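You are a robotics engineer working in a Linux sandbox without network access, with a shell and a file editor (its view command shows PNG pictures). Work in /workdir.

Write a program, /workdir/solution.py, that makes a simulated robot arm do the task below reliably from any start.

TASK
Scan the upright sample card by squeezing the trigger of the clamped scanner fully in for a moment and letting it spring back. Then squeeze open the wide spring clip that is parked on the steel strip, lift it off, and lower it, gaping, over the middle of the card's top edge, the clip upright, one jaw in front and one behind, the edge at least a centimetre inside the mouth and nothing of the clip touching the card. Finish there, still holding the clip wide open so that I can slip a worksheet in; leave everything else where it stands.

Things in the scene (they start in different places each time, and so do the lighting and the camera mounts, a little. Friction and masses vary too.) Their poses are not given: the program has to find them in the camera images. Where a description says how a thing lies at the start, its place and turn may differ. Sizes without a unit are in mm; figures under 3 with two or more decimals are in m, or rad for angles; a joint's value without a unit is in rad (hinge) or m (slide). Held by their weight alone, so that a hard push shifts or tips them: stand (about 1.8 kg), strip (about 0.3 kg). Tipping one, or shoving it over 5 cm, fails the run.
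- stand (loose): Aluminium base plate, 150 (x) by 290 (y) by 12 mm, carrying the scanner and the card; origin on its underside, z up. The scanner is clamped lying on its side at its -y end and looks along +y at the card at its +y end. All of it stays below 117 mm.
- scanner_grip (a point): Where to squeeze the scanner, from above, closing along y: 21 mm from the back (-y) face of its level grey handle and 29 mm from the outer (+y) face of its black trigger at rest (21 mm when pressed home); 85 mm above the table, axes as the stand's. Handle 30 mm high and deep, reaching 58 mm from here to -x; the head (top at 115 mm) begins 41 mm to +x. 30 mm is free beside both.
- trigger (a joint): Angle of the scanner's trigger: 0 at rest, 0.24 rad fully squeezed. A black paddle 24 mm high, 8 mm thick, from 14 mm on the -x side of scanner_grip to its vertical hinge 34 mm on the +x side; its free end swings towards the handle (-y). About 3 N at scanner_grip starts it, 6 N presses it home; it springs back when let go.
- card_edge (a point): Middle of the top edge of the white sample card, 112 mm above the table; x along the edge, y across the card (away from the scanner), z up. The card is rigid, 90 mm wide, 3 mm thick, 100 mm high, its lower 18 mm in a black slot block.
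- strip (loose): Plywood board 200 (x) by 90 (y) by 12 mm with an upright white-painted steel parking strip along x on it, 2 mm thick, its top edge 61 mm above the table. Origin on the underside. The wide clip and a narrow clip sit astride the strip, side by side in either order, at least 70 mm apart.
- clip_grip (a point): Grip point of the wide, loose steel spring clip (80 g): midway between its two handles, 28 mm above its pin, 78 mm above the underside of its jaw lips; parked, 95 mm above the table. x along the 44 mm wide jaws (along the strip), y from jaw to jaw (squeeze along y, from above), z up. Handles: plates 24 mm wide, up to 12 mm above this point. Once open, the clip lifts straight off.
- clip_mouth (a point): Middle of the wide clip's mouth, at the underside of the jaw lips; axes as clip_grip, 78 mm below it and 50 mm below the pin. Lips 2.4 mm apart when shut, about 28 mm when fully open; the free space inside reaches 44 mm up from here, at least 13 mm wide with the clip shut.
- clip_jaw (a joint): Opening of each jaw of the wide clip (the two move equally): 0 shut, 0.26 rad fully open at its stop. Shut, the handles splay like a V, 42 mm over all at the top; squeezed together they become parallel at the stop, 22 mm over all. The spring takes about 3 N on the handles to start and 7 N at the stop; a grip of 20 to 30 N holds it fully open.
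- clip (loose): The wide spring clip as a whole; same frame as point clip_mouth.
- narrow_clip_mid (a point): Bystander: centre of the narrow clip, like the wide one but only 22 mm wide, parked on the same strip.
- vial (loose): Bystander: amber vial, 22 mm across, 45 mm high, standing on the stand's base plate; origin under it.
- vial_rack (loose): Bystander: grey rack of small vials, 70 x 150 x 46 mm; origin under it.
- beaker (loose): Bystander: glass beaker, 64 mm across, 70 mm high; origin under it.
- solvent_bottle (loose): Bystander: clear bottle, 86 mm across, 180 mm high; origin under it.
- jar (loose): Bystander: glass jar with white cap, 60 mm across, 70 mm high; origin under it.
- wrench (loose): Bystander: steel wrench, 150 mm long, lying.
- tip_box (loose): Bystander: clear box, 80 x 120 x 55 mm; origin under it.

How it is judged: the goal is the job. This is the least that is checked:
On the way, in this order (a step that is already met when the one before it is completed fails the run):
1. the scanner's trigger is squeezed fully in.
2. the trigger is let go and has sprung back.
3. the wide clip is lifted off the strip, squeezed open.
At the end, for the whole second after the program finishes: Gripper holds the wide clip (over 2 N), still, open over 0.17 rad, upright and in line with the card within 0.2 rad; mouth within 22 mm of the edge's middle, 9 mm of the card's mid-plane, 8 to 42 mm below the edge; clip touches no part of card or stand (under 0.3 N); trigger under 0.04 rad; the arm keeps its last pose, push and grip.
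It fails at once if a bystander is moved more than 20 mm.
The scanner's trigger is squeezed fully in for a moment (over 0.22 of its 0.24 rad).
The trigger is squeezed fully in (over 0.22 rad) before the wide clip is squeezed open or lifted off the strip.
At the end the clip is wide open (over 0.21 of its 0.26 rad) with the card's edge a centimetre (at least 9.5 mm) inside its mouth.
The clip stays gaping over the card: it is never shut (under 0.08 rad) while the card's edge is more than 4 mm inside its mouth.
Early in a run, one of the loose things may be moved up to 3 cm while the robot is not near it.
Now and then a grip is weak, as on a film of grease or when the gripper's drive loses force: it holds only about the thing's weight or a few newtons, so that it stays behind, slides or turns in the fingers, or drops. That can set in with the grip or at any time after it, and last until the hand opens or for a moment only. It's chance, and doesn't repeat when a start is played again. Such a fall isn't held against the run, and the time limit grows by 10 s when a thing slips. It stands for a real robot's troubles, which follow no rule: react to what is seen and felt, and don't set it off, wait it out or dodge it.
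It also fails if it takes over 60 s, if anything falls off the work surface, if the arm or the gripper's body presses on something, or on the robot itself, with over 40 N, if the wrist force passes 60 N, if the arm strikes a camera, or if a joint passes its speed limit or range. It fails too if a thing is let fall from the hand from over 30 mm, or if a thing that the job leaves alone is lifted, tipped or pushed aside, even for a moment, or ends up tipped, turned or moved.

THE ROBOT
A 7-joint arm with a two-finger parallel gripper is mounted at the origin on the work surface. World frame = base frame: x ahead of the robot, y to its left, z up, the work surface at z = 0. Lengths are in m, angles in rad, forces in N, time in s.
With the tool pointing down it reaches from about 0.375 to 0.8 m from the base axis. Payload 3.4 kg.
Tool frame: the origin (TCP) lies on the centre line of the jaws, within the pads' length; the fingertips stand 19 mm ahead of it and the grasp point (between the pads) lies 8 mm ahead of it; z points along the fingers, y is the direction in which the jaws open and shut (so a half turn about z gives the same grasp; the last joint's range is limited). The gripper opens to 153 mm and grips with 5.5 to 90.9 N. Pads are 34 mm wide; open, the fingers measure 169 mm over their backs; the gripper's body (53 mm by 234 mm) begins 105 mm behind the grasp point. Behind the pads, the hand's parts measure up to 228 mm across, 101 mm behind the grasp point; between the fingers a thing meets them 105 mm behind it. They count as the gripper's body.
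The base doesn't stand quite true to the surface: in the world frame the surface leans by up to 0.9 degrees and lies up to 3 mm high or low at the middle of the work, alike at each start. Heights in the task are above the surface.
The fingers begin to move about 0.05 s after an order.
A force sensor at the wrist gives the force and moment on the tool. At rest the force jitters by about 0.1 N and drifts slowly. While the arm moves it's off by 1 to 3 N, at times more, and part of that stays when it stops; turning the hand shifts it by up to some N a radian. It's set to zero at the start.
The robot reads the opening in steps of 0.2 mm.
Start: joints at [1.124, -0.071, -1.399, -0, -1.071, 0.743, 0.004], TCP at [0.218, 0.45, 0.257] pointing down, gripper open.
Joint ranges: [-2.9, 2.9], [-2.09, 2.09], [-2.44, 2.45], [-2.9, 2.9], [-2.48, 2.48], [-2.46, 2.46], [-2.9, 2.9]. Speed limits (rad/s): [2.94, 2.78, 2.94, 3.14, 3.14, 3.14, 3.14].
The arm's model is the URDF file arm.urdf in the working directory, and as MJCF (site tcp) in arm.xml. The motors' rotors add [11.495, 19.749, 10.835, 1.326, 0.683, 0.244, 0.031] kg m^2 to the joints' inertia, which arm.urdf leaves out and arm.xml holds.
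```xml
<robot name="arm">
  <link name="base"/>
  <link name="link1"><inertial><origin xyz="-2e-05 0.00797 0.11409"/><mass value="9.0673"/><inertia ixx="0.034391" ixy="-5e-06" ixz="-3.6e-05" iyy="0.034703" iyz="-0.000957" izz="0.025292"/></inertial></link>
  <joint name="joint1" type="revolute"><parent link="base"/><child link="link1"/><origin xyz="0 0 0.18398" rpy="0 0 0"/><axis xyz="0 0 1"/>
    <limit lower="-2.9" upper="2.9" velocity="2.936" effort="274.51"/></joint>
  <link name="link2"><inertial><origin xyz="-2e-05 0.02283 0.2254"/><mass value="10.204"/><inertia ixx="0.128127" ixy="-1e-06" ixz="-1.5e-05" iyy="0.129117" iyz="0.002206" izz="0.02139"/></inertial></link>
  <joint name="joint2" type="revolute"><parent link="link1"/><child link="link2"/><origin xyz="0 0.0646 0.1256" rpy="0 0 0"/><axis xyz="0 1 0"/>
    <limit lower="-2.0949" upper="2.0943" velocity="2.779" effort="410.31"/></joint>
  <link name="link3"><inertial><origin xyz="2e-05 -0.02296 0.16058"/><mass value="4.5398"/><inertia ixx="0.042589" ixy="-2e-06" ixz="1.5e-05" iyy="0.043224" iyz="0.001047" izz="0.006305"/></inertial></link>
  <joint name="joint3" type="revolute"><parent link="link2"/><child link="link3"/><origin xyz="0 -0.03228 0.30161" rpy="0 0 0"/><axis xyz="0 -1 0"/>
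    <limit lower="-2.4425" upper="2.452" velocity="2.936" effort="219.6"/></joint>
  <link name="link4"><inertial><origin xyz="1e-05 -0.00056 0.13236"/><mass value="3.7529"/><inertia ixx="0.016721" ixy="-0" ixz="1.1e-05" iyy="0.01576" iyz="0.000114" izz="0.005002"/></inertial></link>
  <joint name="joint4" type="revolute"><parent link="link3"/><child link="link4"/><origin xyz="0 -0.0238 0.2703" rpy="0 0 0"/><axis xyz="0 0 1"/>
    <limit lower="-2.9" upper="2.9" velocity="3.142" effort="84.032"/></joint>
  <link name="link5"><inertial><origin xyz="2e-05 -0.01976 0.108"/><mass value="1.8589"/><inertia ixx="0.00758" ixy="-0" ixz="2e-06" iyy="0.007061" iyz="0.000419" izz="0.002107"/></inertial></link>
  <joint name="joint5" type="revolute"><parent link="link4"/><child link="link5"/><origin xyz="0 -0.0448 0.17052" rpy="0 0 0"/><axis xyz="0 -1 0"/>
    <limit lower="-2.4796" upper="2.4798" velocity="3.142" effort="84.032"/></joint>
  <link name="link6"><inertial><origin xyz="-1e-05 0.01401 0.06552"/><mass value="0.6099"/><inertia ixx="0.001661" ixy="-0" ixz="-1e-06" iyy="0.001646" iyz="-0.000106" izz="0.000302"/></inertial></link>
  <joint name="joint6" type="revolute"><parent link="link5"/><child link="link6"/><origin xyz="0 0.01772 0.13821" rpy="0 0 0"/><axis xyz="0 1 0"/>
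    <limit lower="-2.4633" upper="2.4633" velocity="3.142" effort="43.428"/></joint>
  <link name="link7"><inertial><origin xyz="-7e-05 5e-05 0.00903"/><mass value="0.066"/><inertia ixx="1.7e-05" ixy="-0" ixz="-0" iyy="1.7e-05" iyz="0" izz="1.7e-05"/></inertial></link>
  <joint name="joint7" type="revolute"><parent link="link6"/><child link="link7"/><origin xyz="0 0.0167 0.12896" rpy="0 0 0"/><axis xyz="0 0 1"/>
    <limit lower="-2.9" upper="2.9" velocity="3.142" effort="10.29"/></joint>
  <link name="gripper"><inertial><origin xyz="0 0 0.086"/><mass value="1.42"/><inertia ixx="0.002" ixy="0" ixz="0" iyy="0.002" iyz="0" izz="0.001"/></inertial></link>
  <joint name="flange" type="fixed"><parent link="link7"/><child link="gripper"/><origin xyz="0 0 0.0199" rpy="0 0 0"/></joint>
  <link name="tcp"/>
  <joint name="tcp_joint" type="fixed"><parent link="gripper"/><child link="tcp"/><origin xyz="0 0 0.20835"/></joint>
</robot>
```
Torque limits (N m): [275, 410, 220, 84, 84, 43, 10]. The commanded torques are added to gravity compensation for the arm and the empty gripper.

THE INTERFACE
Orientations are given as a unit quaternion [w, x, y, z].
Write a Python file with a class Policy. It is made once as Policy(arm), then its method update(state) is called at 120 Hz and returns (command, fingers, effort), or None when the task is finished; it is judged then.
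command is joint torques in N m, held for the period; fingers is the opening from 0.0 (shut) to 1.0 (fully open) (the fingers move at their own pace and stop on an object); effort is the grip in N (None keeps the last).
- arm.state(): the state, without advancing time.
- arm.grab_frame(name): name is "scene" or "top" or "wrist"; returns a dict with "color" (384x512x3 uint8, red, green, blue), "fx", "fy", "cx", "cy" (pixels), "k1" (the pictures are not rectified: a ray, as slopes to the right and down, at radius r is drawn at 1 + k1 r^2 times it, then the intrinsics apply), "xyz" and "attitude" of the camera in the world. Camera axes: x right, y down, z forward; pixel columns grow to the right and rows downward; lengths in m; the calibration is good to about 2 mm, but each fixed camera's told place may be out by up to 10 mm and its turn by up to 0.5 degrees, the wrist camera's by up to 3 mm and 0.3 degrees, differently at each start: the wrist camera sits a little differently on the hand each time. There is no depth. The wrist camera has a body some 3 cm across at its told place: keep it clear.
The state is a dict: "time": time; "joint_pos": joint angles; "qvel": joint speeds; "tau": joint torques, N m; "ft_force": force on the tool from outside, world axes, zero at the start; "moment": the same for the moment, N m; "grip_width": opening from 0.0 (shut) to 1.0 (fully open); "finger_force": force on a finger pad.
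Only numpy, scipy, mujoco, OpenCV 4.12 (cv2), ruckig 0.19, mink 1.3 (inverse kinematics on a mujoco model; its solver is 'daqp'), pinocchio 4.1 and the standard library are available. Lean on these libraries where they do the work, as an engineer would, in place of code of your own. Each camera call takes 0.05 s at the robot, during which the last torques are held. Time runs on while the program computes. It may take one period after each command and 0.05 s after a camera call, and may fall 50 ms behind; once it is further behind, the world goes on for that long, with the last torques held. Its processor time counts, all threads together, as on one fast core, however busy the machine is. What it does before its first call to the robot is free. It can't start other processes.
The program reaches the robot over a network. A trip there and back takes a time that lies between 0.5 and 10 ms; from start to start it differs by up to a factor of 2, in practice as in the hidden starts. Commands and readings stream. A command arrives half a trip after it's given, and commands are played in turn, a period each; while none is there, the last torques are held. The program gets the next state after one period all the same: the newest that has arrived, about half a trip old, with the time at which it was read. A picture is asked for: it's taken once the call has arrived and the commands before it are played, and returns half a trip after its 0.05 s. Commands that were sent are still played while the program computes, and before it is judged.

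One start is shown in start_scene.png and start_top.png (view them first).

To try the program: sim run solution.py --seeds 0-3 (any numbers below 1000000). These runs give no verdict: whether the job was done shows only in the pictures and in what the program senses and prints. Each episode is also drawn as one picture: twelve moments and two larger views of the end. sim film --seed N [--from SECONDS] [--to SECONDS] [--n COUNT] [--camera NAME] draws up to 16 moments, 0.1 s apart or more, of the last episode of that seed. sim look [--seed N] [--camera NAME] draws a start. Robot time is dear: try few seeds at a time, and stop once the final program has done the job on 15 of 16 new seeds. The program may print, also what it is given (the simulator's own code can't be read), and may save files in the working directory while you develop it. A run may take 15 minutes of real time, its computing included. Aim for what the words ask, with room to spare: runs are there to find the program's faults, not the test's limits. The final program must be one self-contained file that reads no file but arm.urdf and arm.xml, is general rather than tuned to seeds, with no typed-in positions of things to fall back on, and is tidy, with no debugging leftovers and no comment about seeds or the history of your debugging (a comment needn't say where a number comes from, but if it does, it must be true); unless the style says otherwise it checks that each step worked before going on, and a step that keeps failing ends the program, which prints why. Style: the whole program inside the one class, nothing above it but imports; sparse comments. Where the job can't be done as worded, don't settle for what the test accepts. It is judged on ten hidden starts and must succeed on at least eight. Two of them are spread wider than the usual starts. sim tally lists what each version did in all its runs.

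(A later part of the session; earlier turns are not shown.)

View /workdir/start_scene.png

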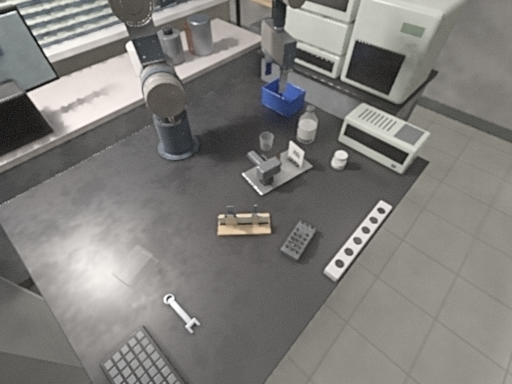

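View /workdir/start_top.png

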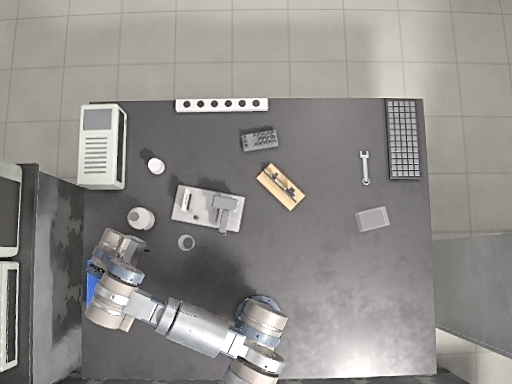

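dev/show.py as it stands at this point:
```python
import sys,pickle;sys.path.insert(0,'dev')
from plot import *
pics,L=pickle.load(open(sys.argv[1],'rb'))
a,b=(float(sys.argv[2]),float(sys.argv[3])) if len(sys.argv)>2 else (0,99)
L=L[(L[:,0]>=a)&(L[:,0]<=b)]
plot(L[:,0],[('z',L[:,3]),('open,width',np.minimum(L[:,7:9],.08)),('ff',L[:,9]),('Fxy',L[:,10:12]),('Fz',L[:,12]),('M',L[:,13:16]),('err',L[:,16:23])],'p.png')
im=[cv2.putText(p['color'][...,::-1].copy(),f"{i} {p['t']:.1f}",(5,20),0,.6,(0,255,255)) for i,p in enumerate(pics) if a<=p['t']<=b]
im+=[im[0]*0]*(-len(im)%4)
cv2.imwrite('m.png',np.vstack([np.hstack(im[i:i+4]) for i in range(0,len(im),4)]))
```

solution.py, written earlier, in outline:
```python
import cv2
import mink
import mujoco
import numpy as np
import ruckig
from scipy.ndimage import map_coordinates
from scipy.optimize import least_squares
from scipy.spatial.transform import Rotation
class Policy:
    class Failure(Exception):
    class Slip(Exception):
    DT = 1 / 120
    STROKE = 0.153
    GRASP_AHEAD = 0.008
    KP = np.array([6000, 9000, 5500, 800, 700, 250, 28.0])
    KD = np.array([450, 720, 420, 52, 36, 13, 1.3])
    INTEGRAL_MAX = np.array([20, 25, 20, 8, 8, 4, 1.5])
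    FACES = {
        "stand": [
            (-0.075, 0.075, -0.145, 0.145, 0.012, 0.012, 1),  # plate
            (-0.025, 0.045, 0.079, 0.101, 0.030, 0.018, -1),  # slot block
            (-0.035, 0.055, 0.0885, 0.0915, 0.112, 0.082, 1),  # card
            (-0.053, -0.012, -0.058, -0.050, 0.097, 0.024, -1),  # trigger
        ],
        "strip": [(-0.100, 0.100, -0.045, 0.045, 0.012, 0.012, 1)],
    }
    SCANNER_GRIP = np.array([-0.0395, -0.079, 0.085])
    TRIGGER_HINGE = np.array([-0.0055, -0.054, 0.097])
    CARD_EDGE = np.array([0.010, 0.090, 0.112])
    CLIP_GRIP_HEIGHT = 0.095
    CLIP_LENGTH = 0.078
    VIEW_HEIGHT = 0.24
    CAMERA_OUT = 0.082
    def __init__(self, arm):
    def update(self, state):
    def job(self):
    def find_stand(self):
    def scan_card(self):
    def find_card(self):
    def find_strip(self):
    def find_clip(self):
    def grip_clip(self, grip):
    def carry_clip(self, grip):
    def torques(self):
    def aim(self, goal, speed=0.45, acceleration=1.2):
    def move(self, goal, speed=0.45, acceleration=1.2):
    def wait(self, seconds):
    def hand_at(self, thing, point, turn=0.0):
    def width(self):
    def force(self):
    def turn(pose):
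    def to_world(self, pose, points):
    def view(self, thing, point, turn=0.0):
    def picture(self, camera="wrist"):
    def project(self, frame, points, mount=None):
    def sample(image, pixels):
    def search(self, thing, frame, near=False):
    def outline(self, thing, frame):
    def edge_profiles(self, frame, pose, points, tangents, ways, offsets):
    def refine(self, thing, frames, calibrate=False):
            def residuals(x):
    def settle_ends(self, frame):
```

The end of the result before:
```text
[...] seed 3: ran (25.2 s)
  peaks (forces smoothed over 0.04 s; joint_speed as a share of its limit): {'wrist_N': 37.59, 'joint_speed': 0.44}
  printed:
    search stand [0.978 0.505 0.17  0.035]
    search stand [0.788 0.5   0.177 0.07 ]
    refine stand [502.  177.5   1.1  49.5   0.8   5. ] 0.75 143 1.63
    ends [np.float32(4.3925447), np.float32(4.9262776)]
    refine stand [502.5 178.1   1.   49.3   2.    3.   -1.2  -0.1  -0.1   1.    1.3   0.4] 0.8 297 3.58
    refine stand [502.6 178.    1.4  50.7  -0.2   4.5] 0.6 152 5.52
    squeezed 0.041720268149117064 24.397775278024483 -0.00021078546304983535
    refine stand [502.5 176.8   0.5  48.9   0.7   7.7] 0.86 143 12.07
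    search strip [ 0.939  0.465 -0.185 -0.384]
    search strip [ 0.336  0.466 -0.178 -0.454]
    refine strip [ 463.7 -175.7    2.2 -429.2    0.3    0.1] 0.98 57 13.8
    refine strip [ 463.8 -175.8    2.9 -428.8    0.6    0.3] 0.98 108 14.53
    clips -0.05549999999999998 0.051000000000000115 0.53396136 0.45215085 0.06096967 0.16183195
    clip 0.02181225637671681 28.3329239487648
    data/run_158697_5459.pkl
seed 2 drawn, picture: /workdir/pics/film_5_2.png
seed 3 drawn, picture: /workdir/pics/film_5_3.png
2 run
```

```bash
cd /workdir; python dev/show.py data/run_158696*; cp m.png m2.png; cp p.png p2.png; python dev/show.py data/run_158697* 
```

View /workdir/m.png

View /workdir/p.png

View /workdir/p2.png

View /workdir/pics/film_5_2.png

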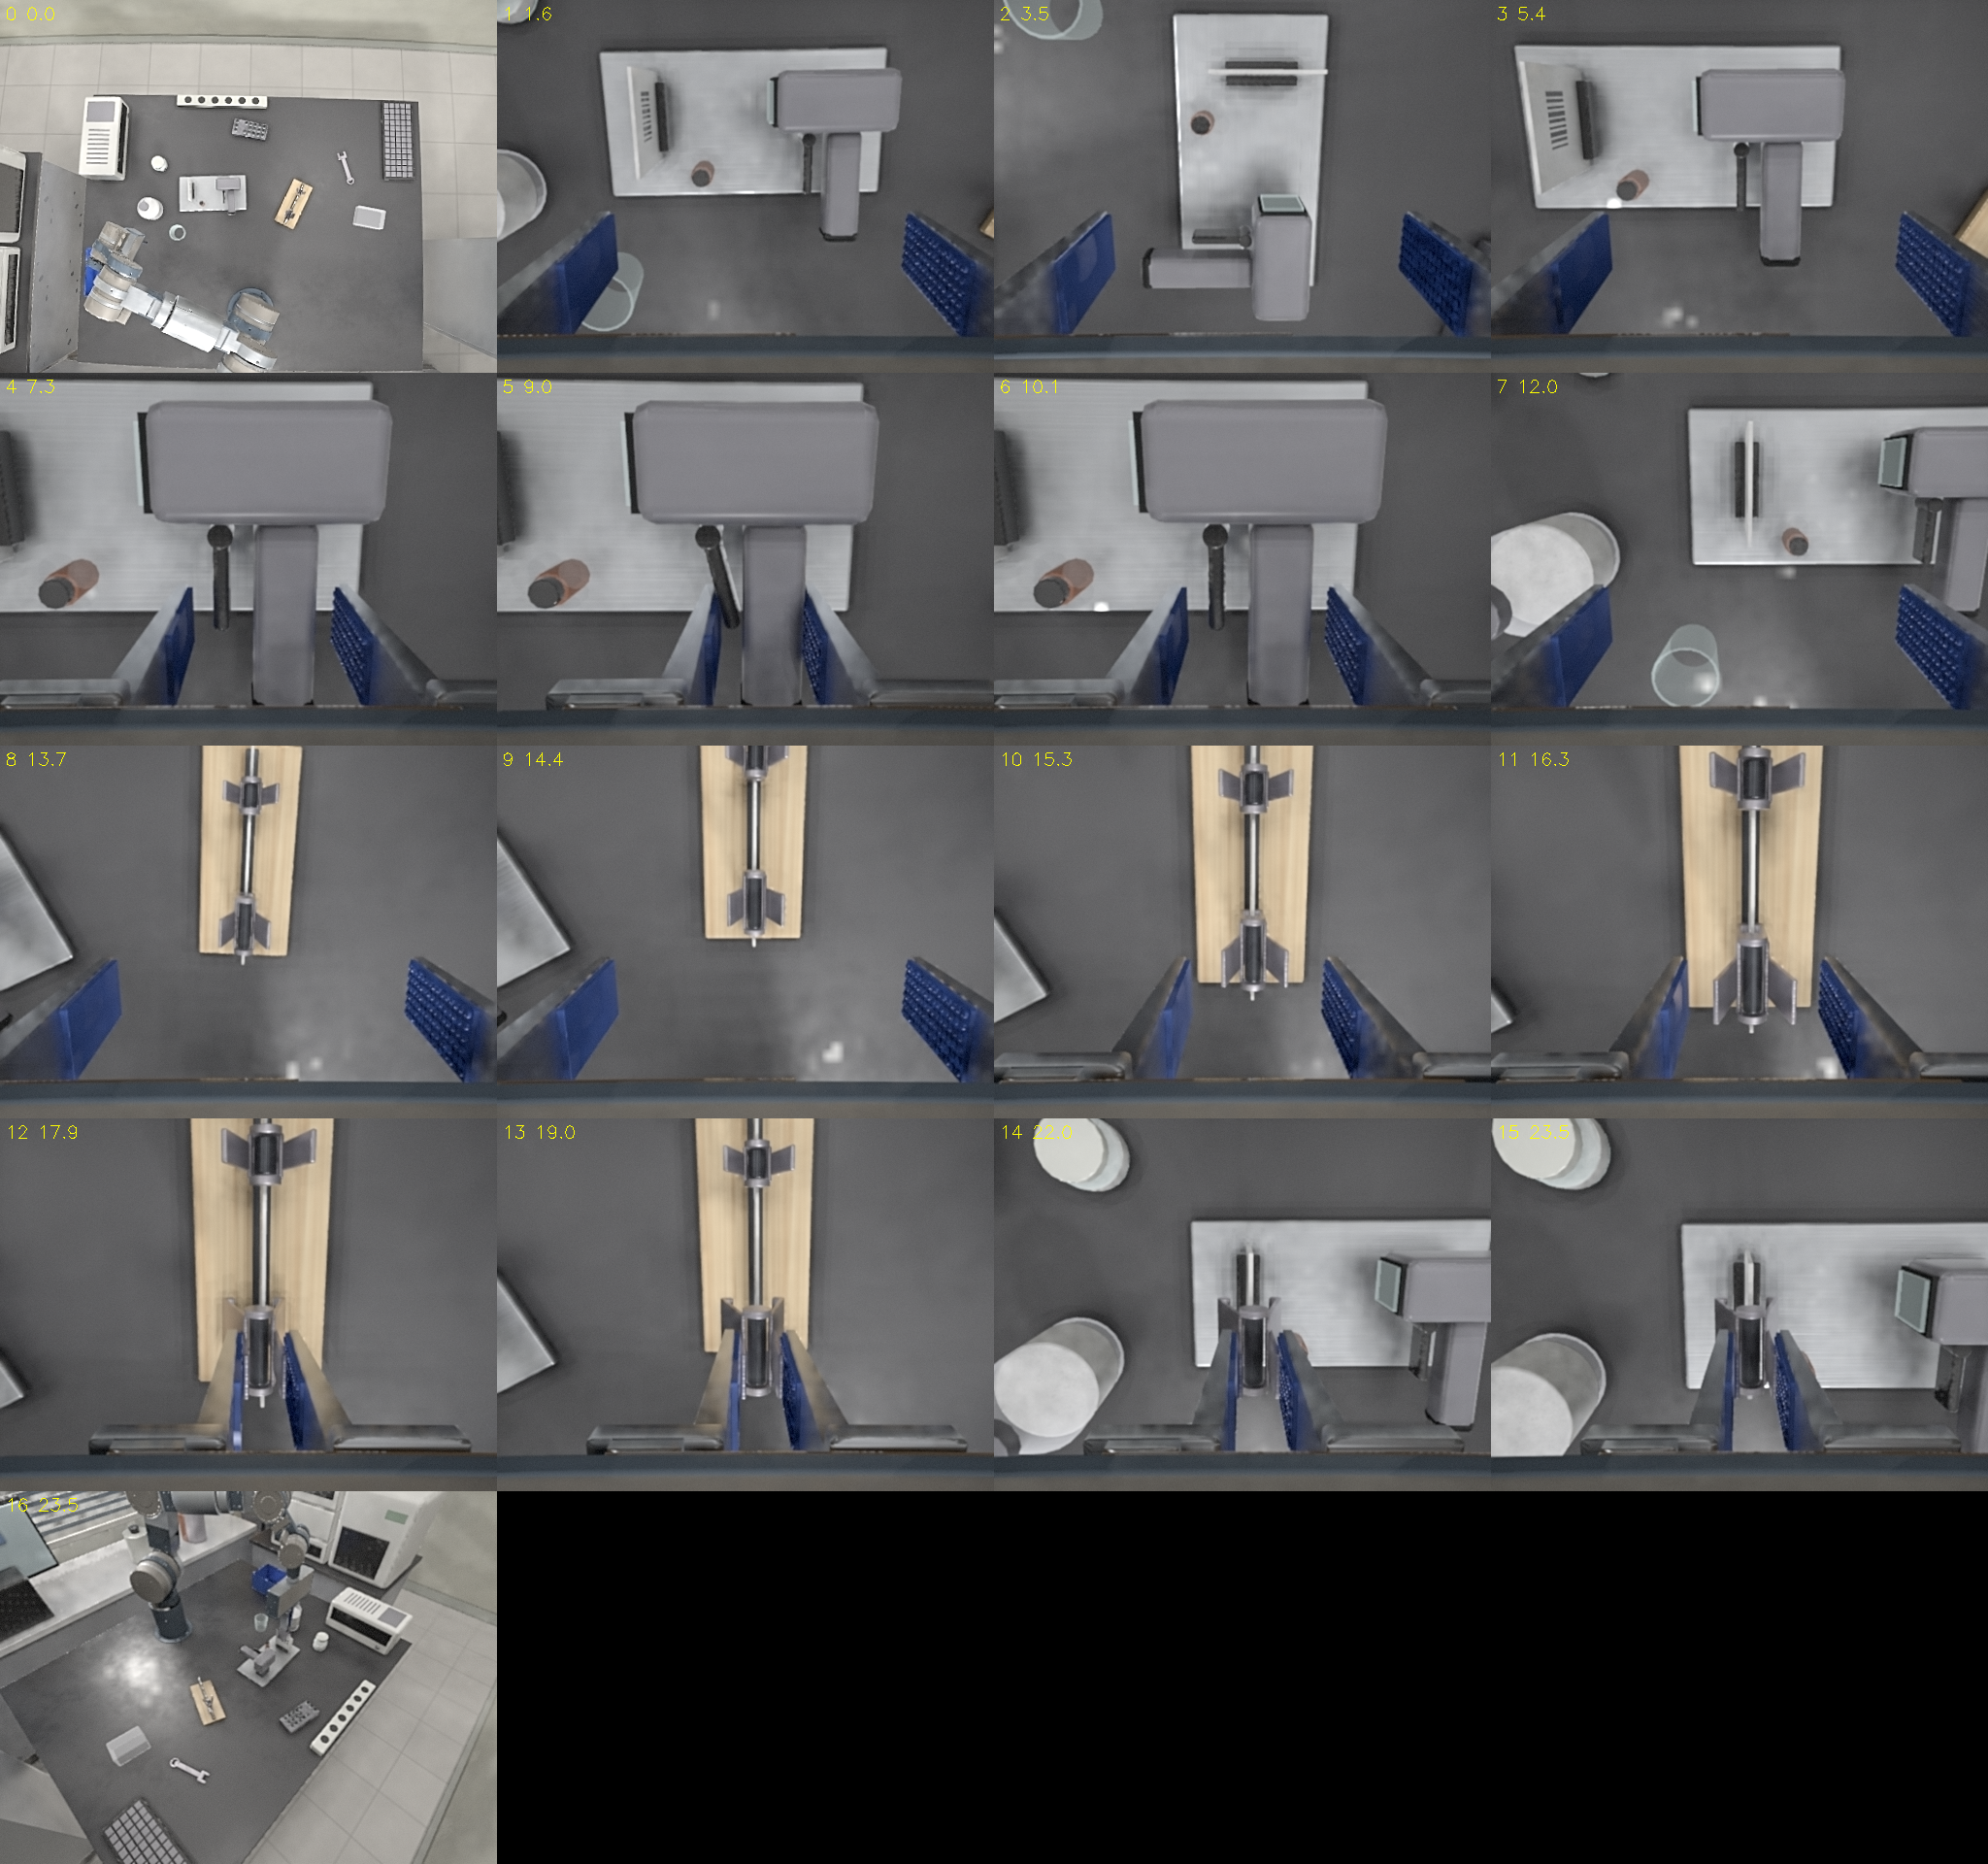

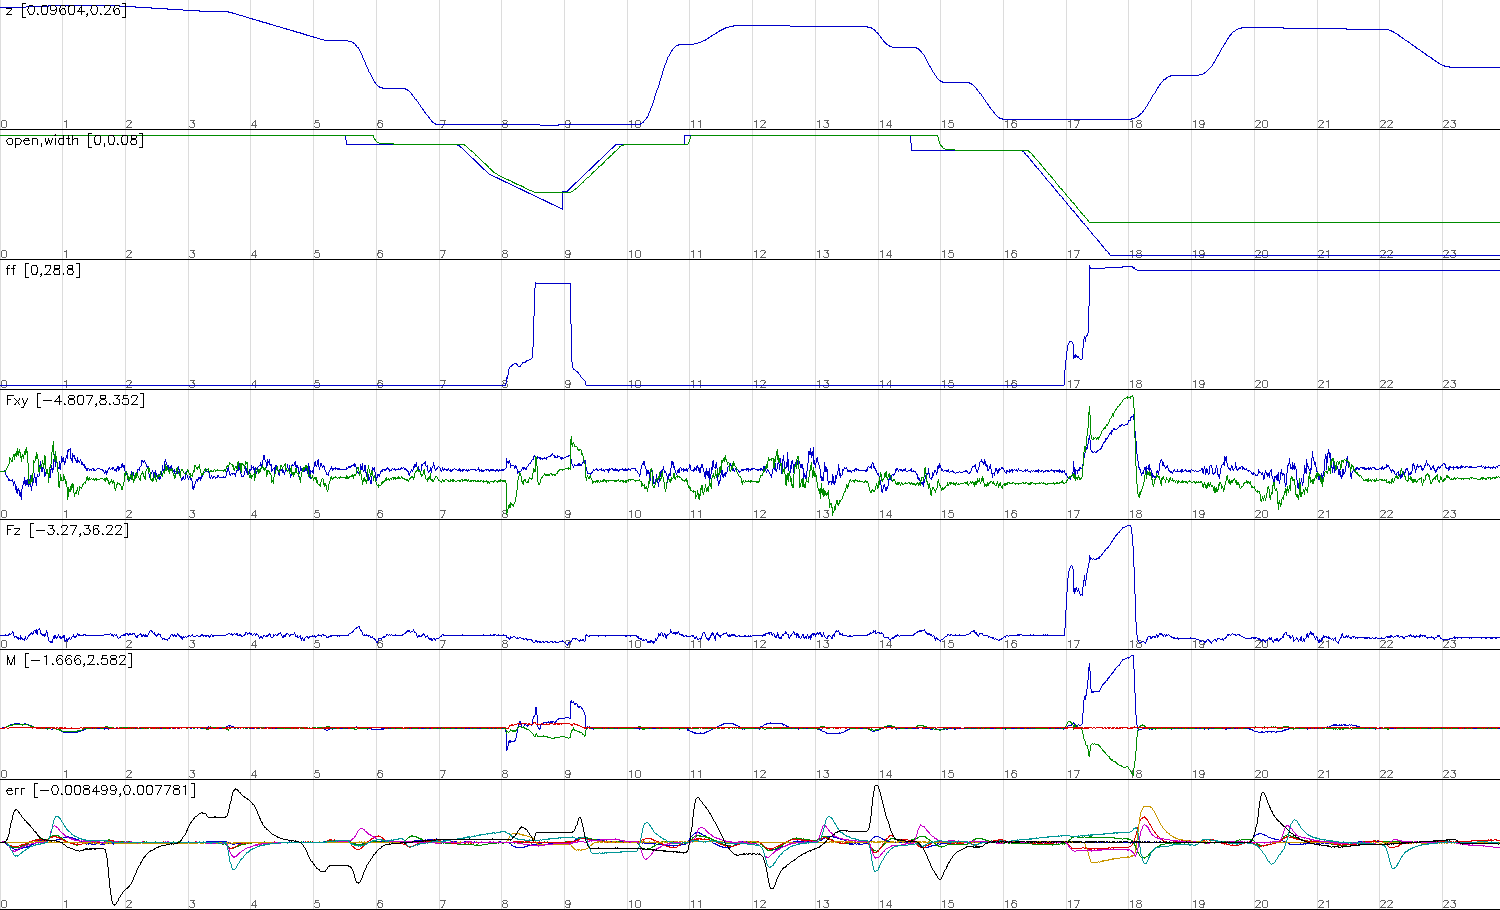

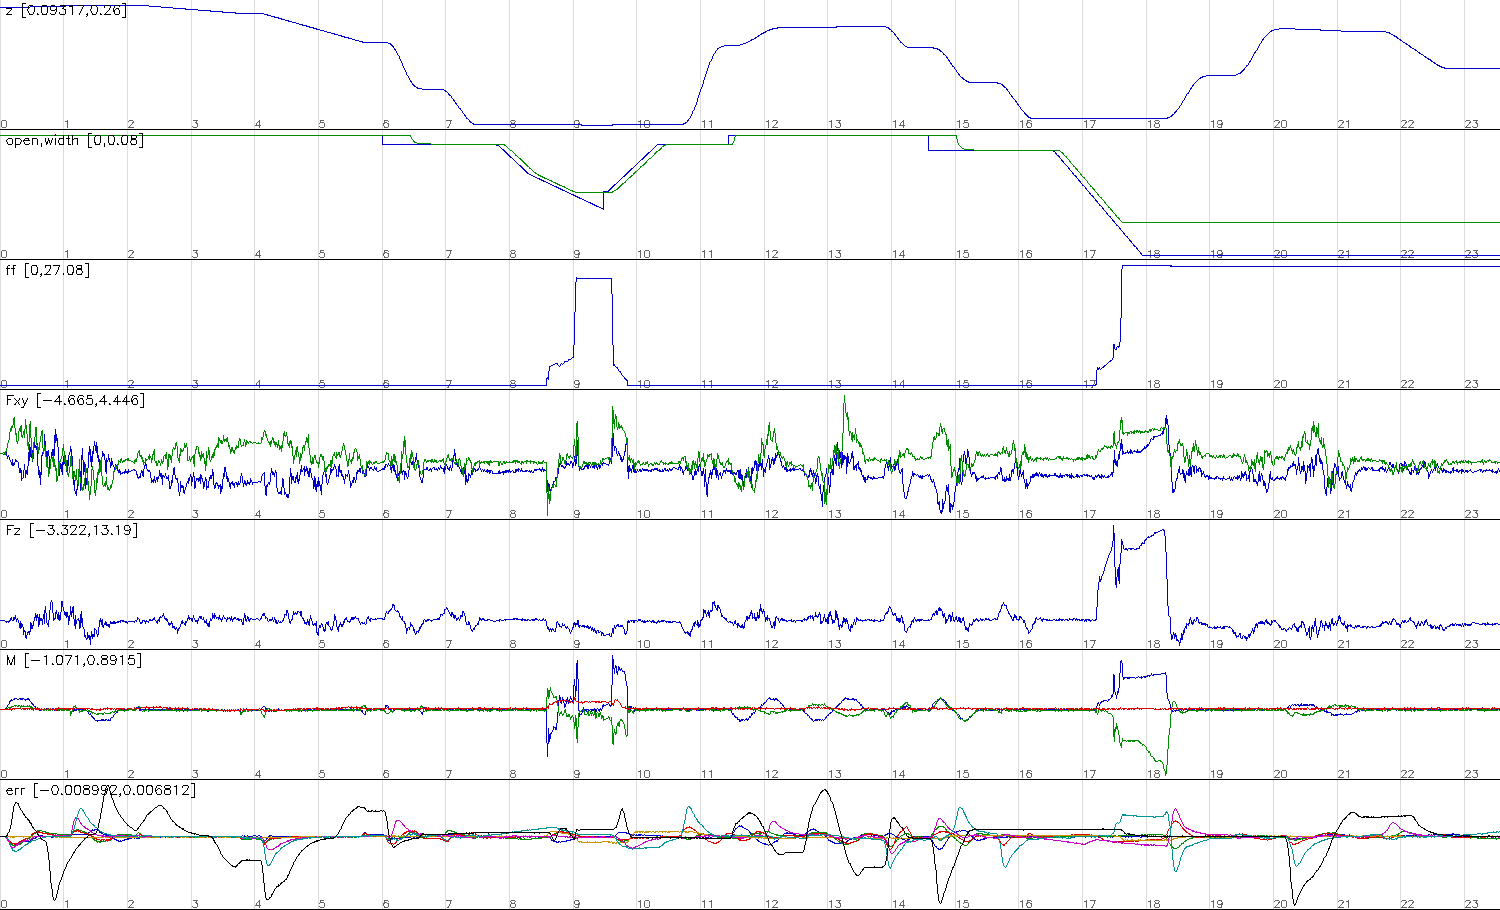

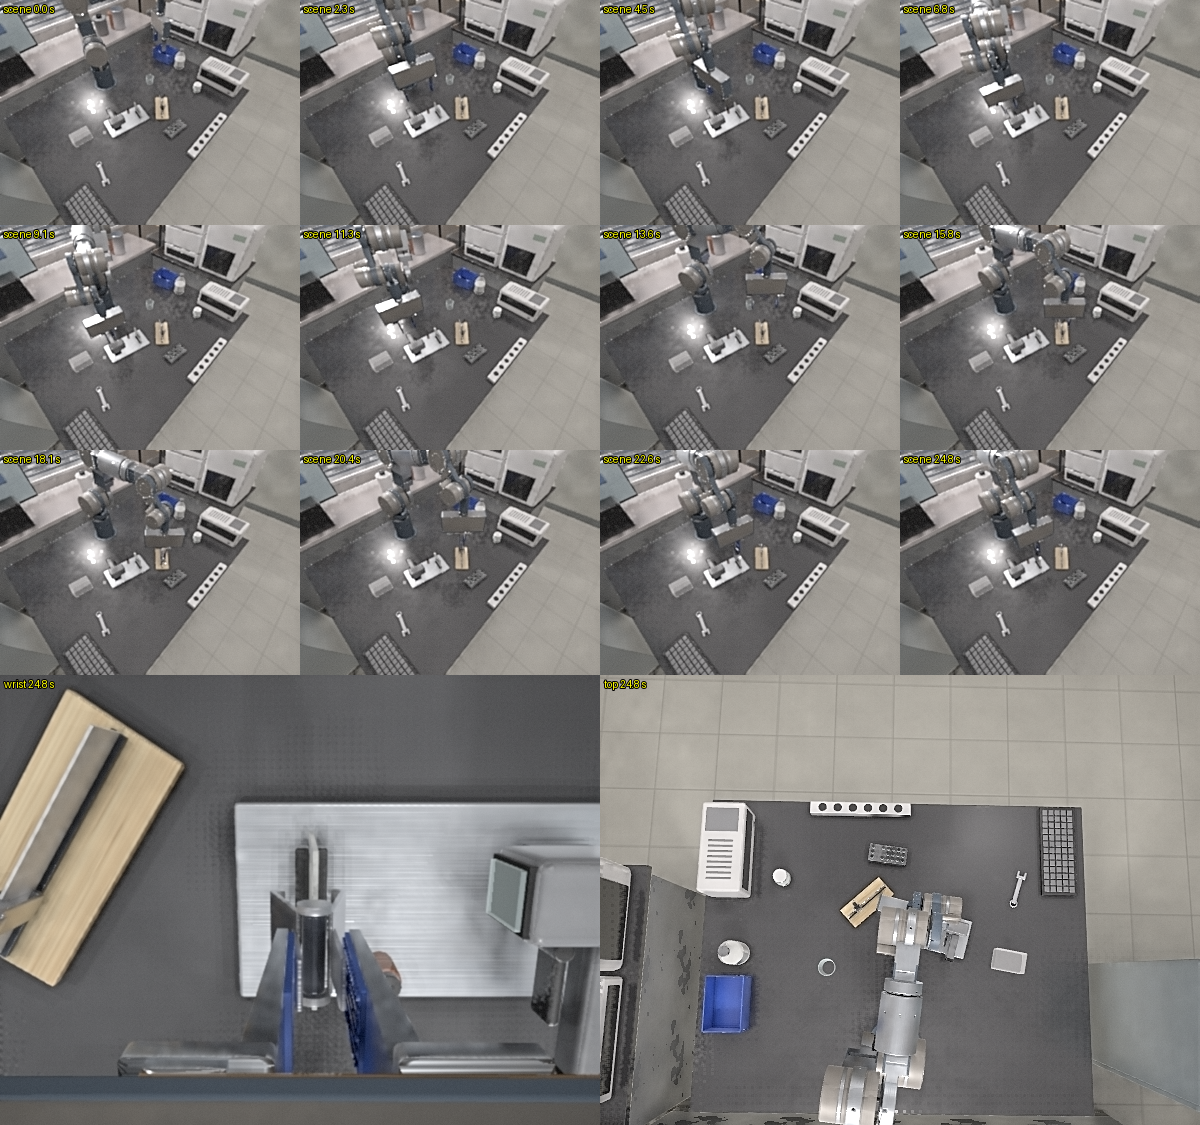

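```bash
cd /workdir; cat > dev/t3.py <<'E'
import pickle,glob,cv2,numpy as np
rows=[]
for n in sorted(glob.glob('data/run_*'))[:2]:
    pics,L=pickle.load(open(n,'rb'))
    rows.append(np.hstack([cv2.resize(pics[k]['color'][150:330,210:320,::-1],None,fx=4,fy=4,interpolation=cv2.INTER_CUBIC) for k in (12,13,14,15)]))
cv2.imwrite('m.png',np.vstack(rows))
E
python dev/t3.py
```

View /workdir/m.png

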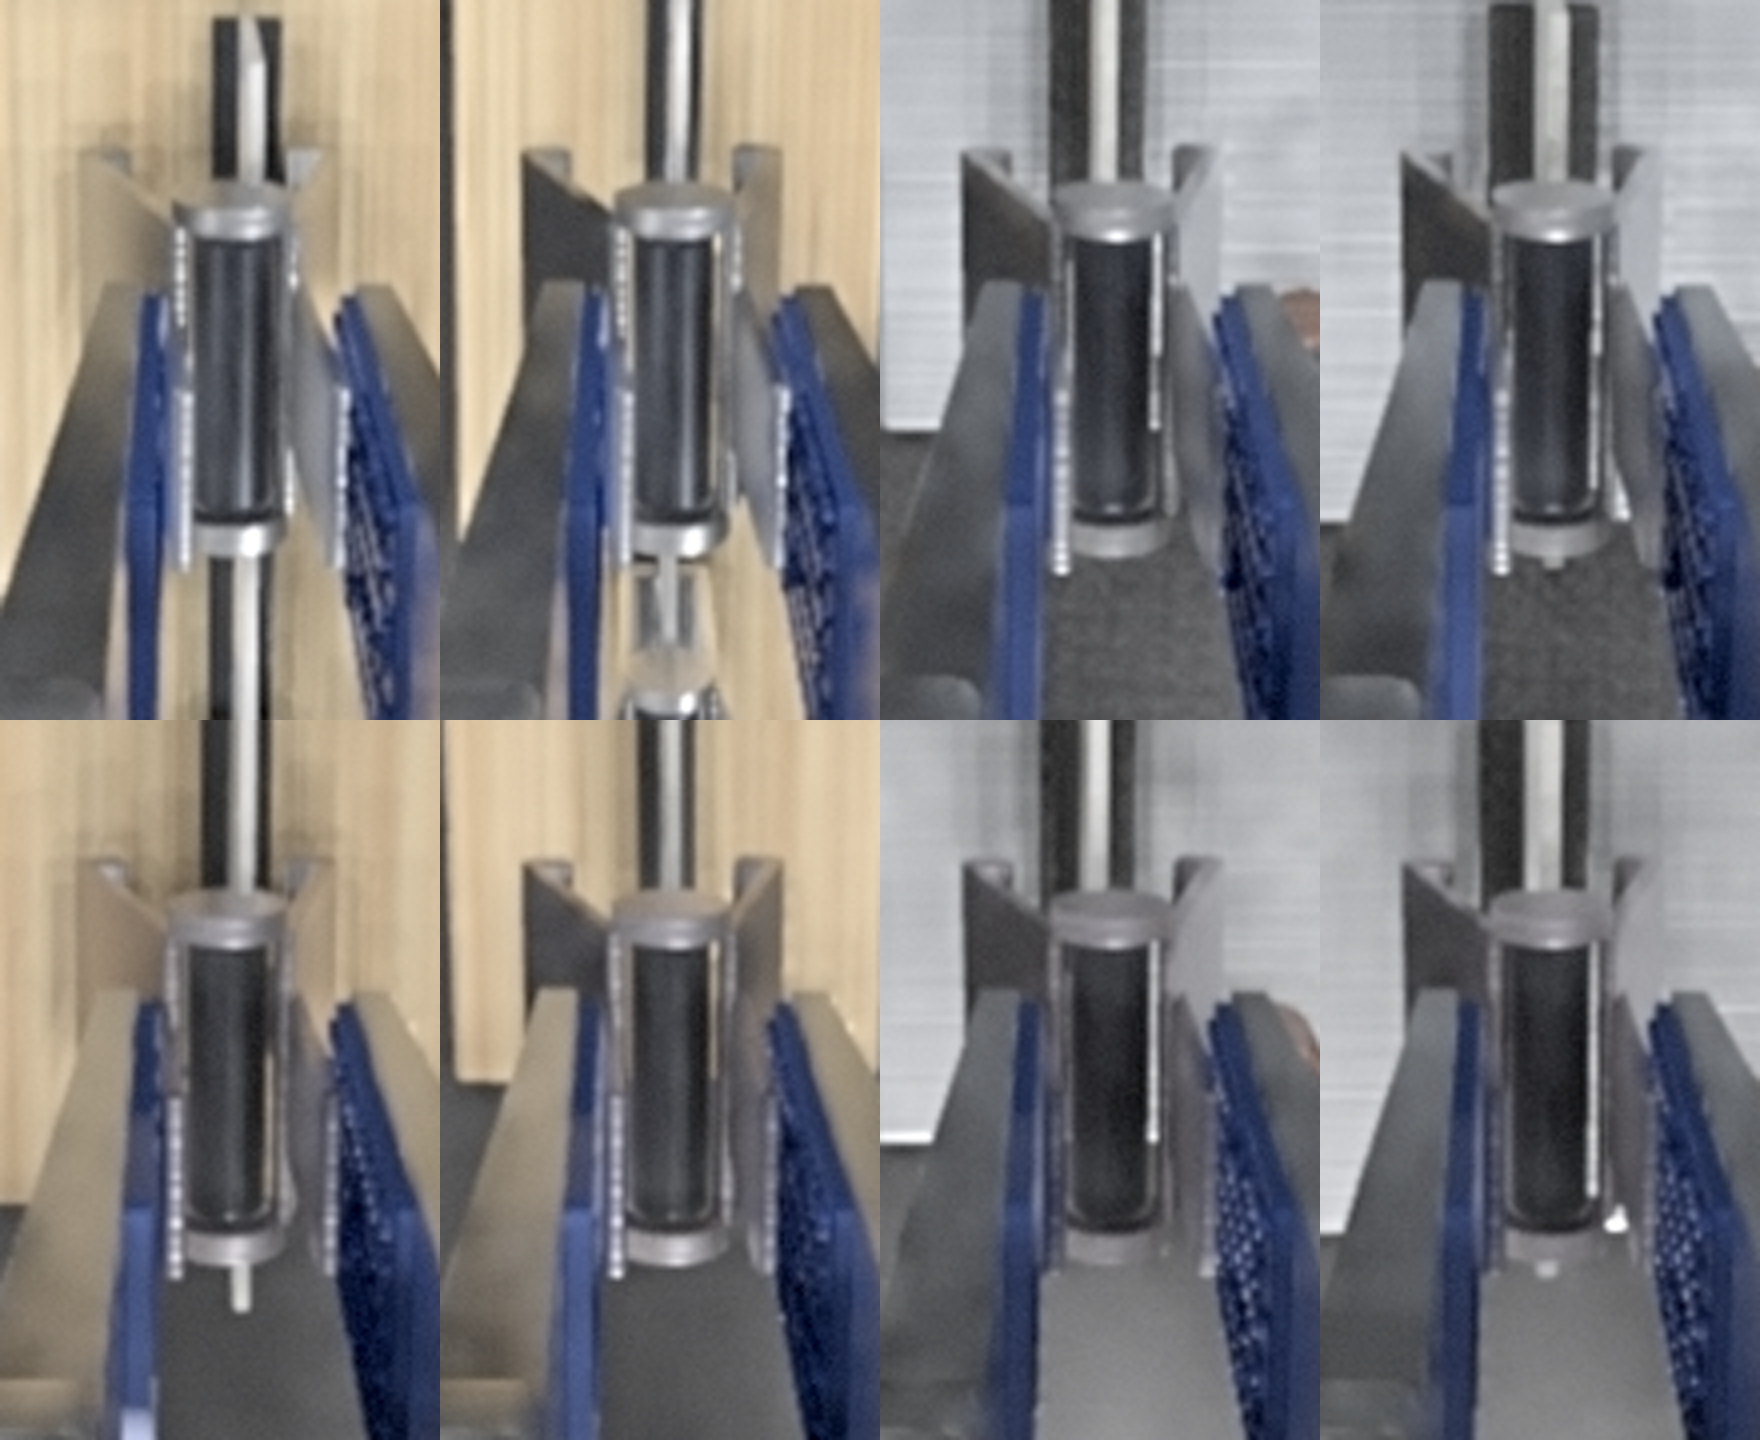

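```bash
cd /workdir; cat > dev/off.py <<'E'
import sys;sys.path[:0]=['.','dev']
import pickle,numpy as np,time,glob,cv2
from solution import Policy
np.set_printoptions(suppress=True,precision=4,linewidth=170)
class Arm:
    def __init__(s,pics): s.pics=pics;s.k=0
    def state(s): return pickle.load(open('data/probe.pkl','rb'))[1]
    def grab_frame(s,n): return s.pics[s.k]
def run(g):
    try:
        while 1: next(g)
    except StopIteration as e: return e.value
def load(n):
    pics,L=pickle.load(open(n,'rb'));a=Arm(pics);P=Policy(a)
    def pic(k,restore=True):
        a.k=k;p=pics[k]
        if restore: P.poses={k:v.copy() for k,v in p['poses'].items()};P.mount=p['mount'];P.hand=p['hand']
        return P.picture(p['camera'])
    return P,pic,pics,L
E
cat > dev/t4.py <<'E'
from off import *
for n in sorted(glob.glob('data/run_*'))[:2]:
    P,pic,pics,L=load(n)
    for k in (10,11,12,13): f=pic(k);run(P.refine('strip',[f]))
    for k in (4,5,6,7,14,15): f=pic(k);run(P.refine('stand',[f]))
E
python dev/t4.py
```

```text
refine strip [ 510.5  150.1    0.1 -822.2    0.2    0. ] 1.0 29 0.02
refine strip [ 500.1  161.3   -0.6 -823.7    0.5    0. ] 1.0 22 0.02
refine strip [ 510.3  149.6    0.  -816.7    0.2    0. ] 0.6 20 0.02
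refine strip [ 501.9  158.9    0.3 -832.9    0.1    0. ] 0.44 32 0.02
refine stand [ 433.8 -137.4   -2.8 -247.2    0.5    4.6] 0.7 83 0.02
refine stand [ 433.9 -136.9   -2.7 -252.6   -0.1    2.7] 0.65 79 0.02
refine stand [ 433.5 -138.1   -2.9 -247.9    0.7    4.4] 0.73 83 0.02
refine stand [ 433.2 -137.9   -2.8 -248.7    0.8    3.7] 0.89 140 0.02
refine stand [ 433.3 -137.8   -2.8 -247.2    0.5    4.1] 0.71 140 0.02
refine stand [ 433.  -137.8   -2.9 -247.2   -0.2    3.1] 0.76 127 0.02
refine strip [ 464.  -176.1    2.6 -428.8    0.5    0.1] 0.93 55 0.02
refine strip [ 463.8 -176.1    1.8 -427.8    0.3    0.1] 0.89 53 0.02
refine strip [ 460.5 -174.6    1.9 -429.1    0.6   -0.1] 0.85 55 0.02
refine strip [ 463.2 -176.7    2.5 -415.9    0.5    0.1] 0.81 57 0.02
refine stand [502.9 177.2   0.7  50.9   0.2   7.2] 0.75 81 0.02
refine stand [502.8 178.1   1.4  47.8   0.2   0.6] 0.62 79 0.02
refine stand [502.7 176.3   0.9  48.6   0.3   8.2] 0.74 81 0.02
refine stand [502.5 176.8   0.5  48.9   0.7   7.7] 0.86 143 0.02
refine stand [502.6 176.7   1.   48.7   0.4   4.5] 0.68 143 0.02
refine stand [502.2 176.5   0.3  50.8  -0.6   5.3] 0.71 127 0.02
```

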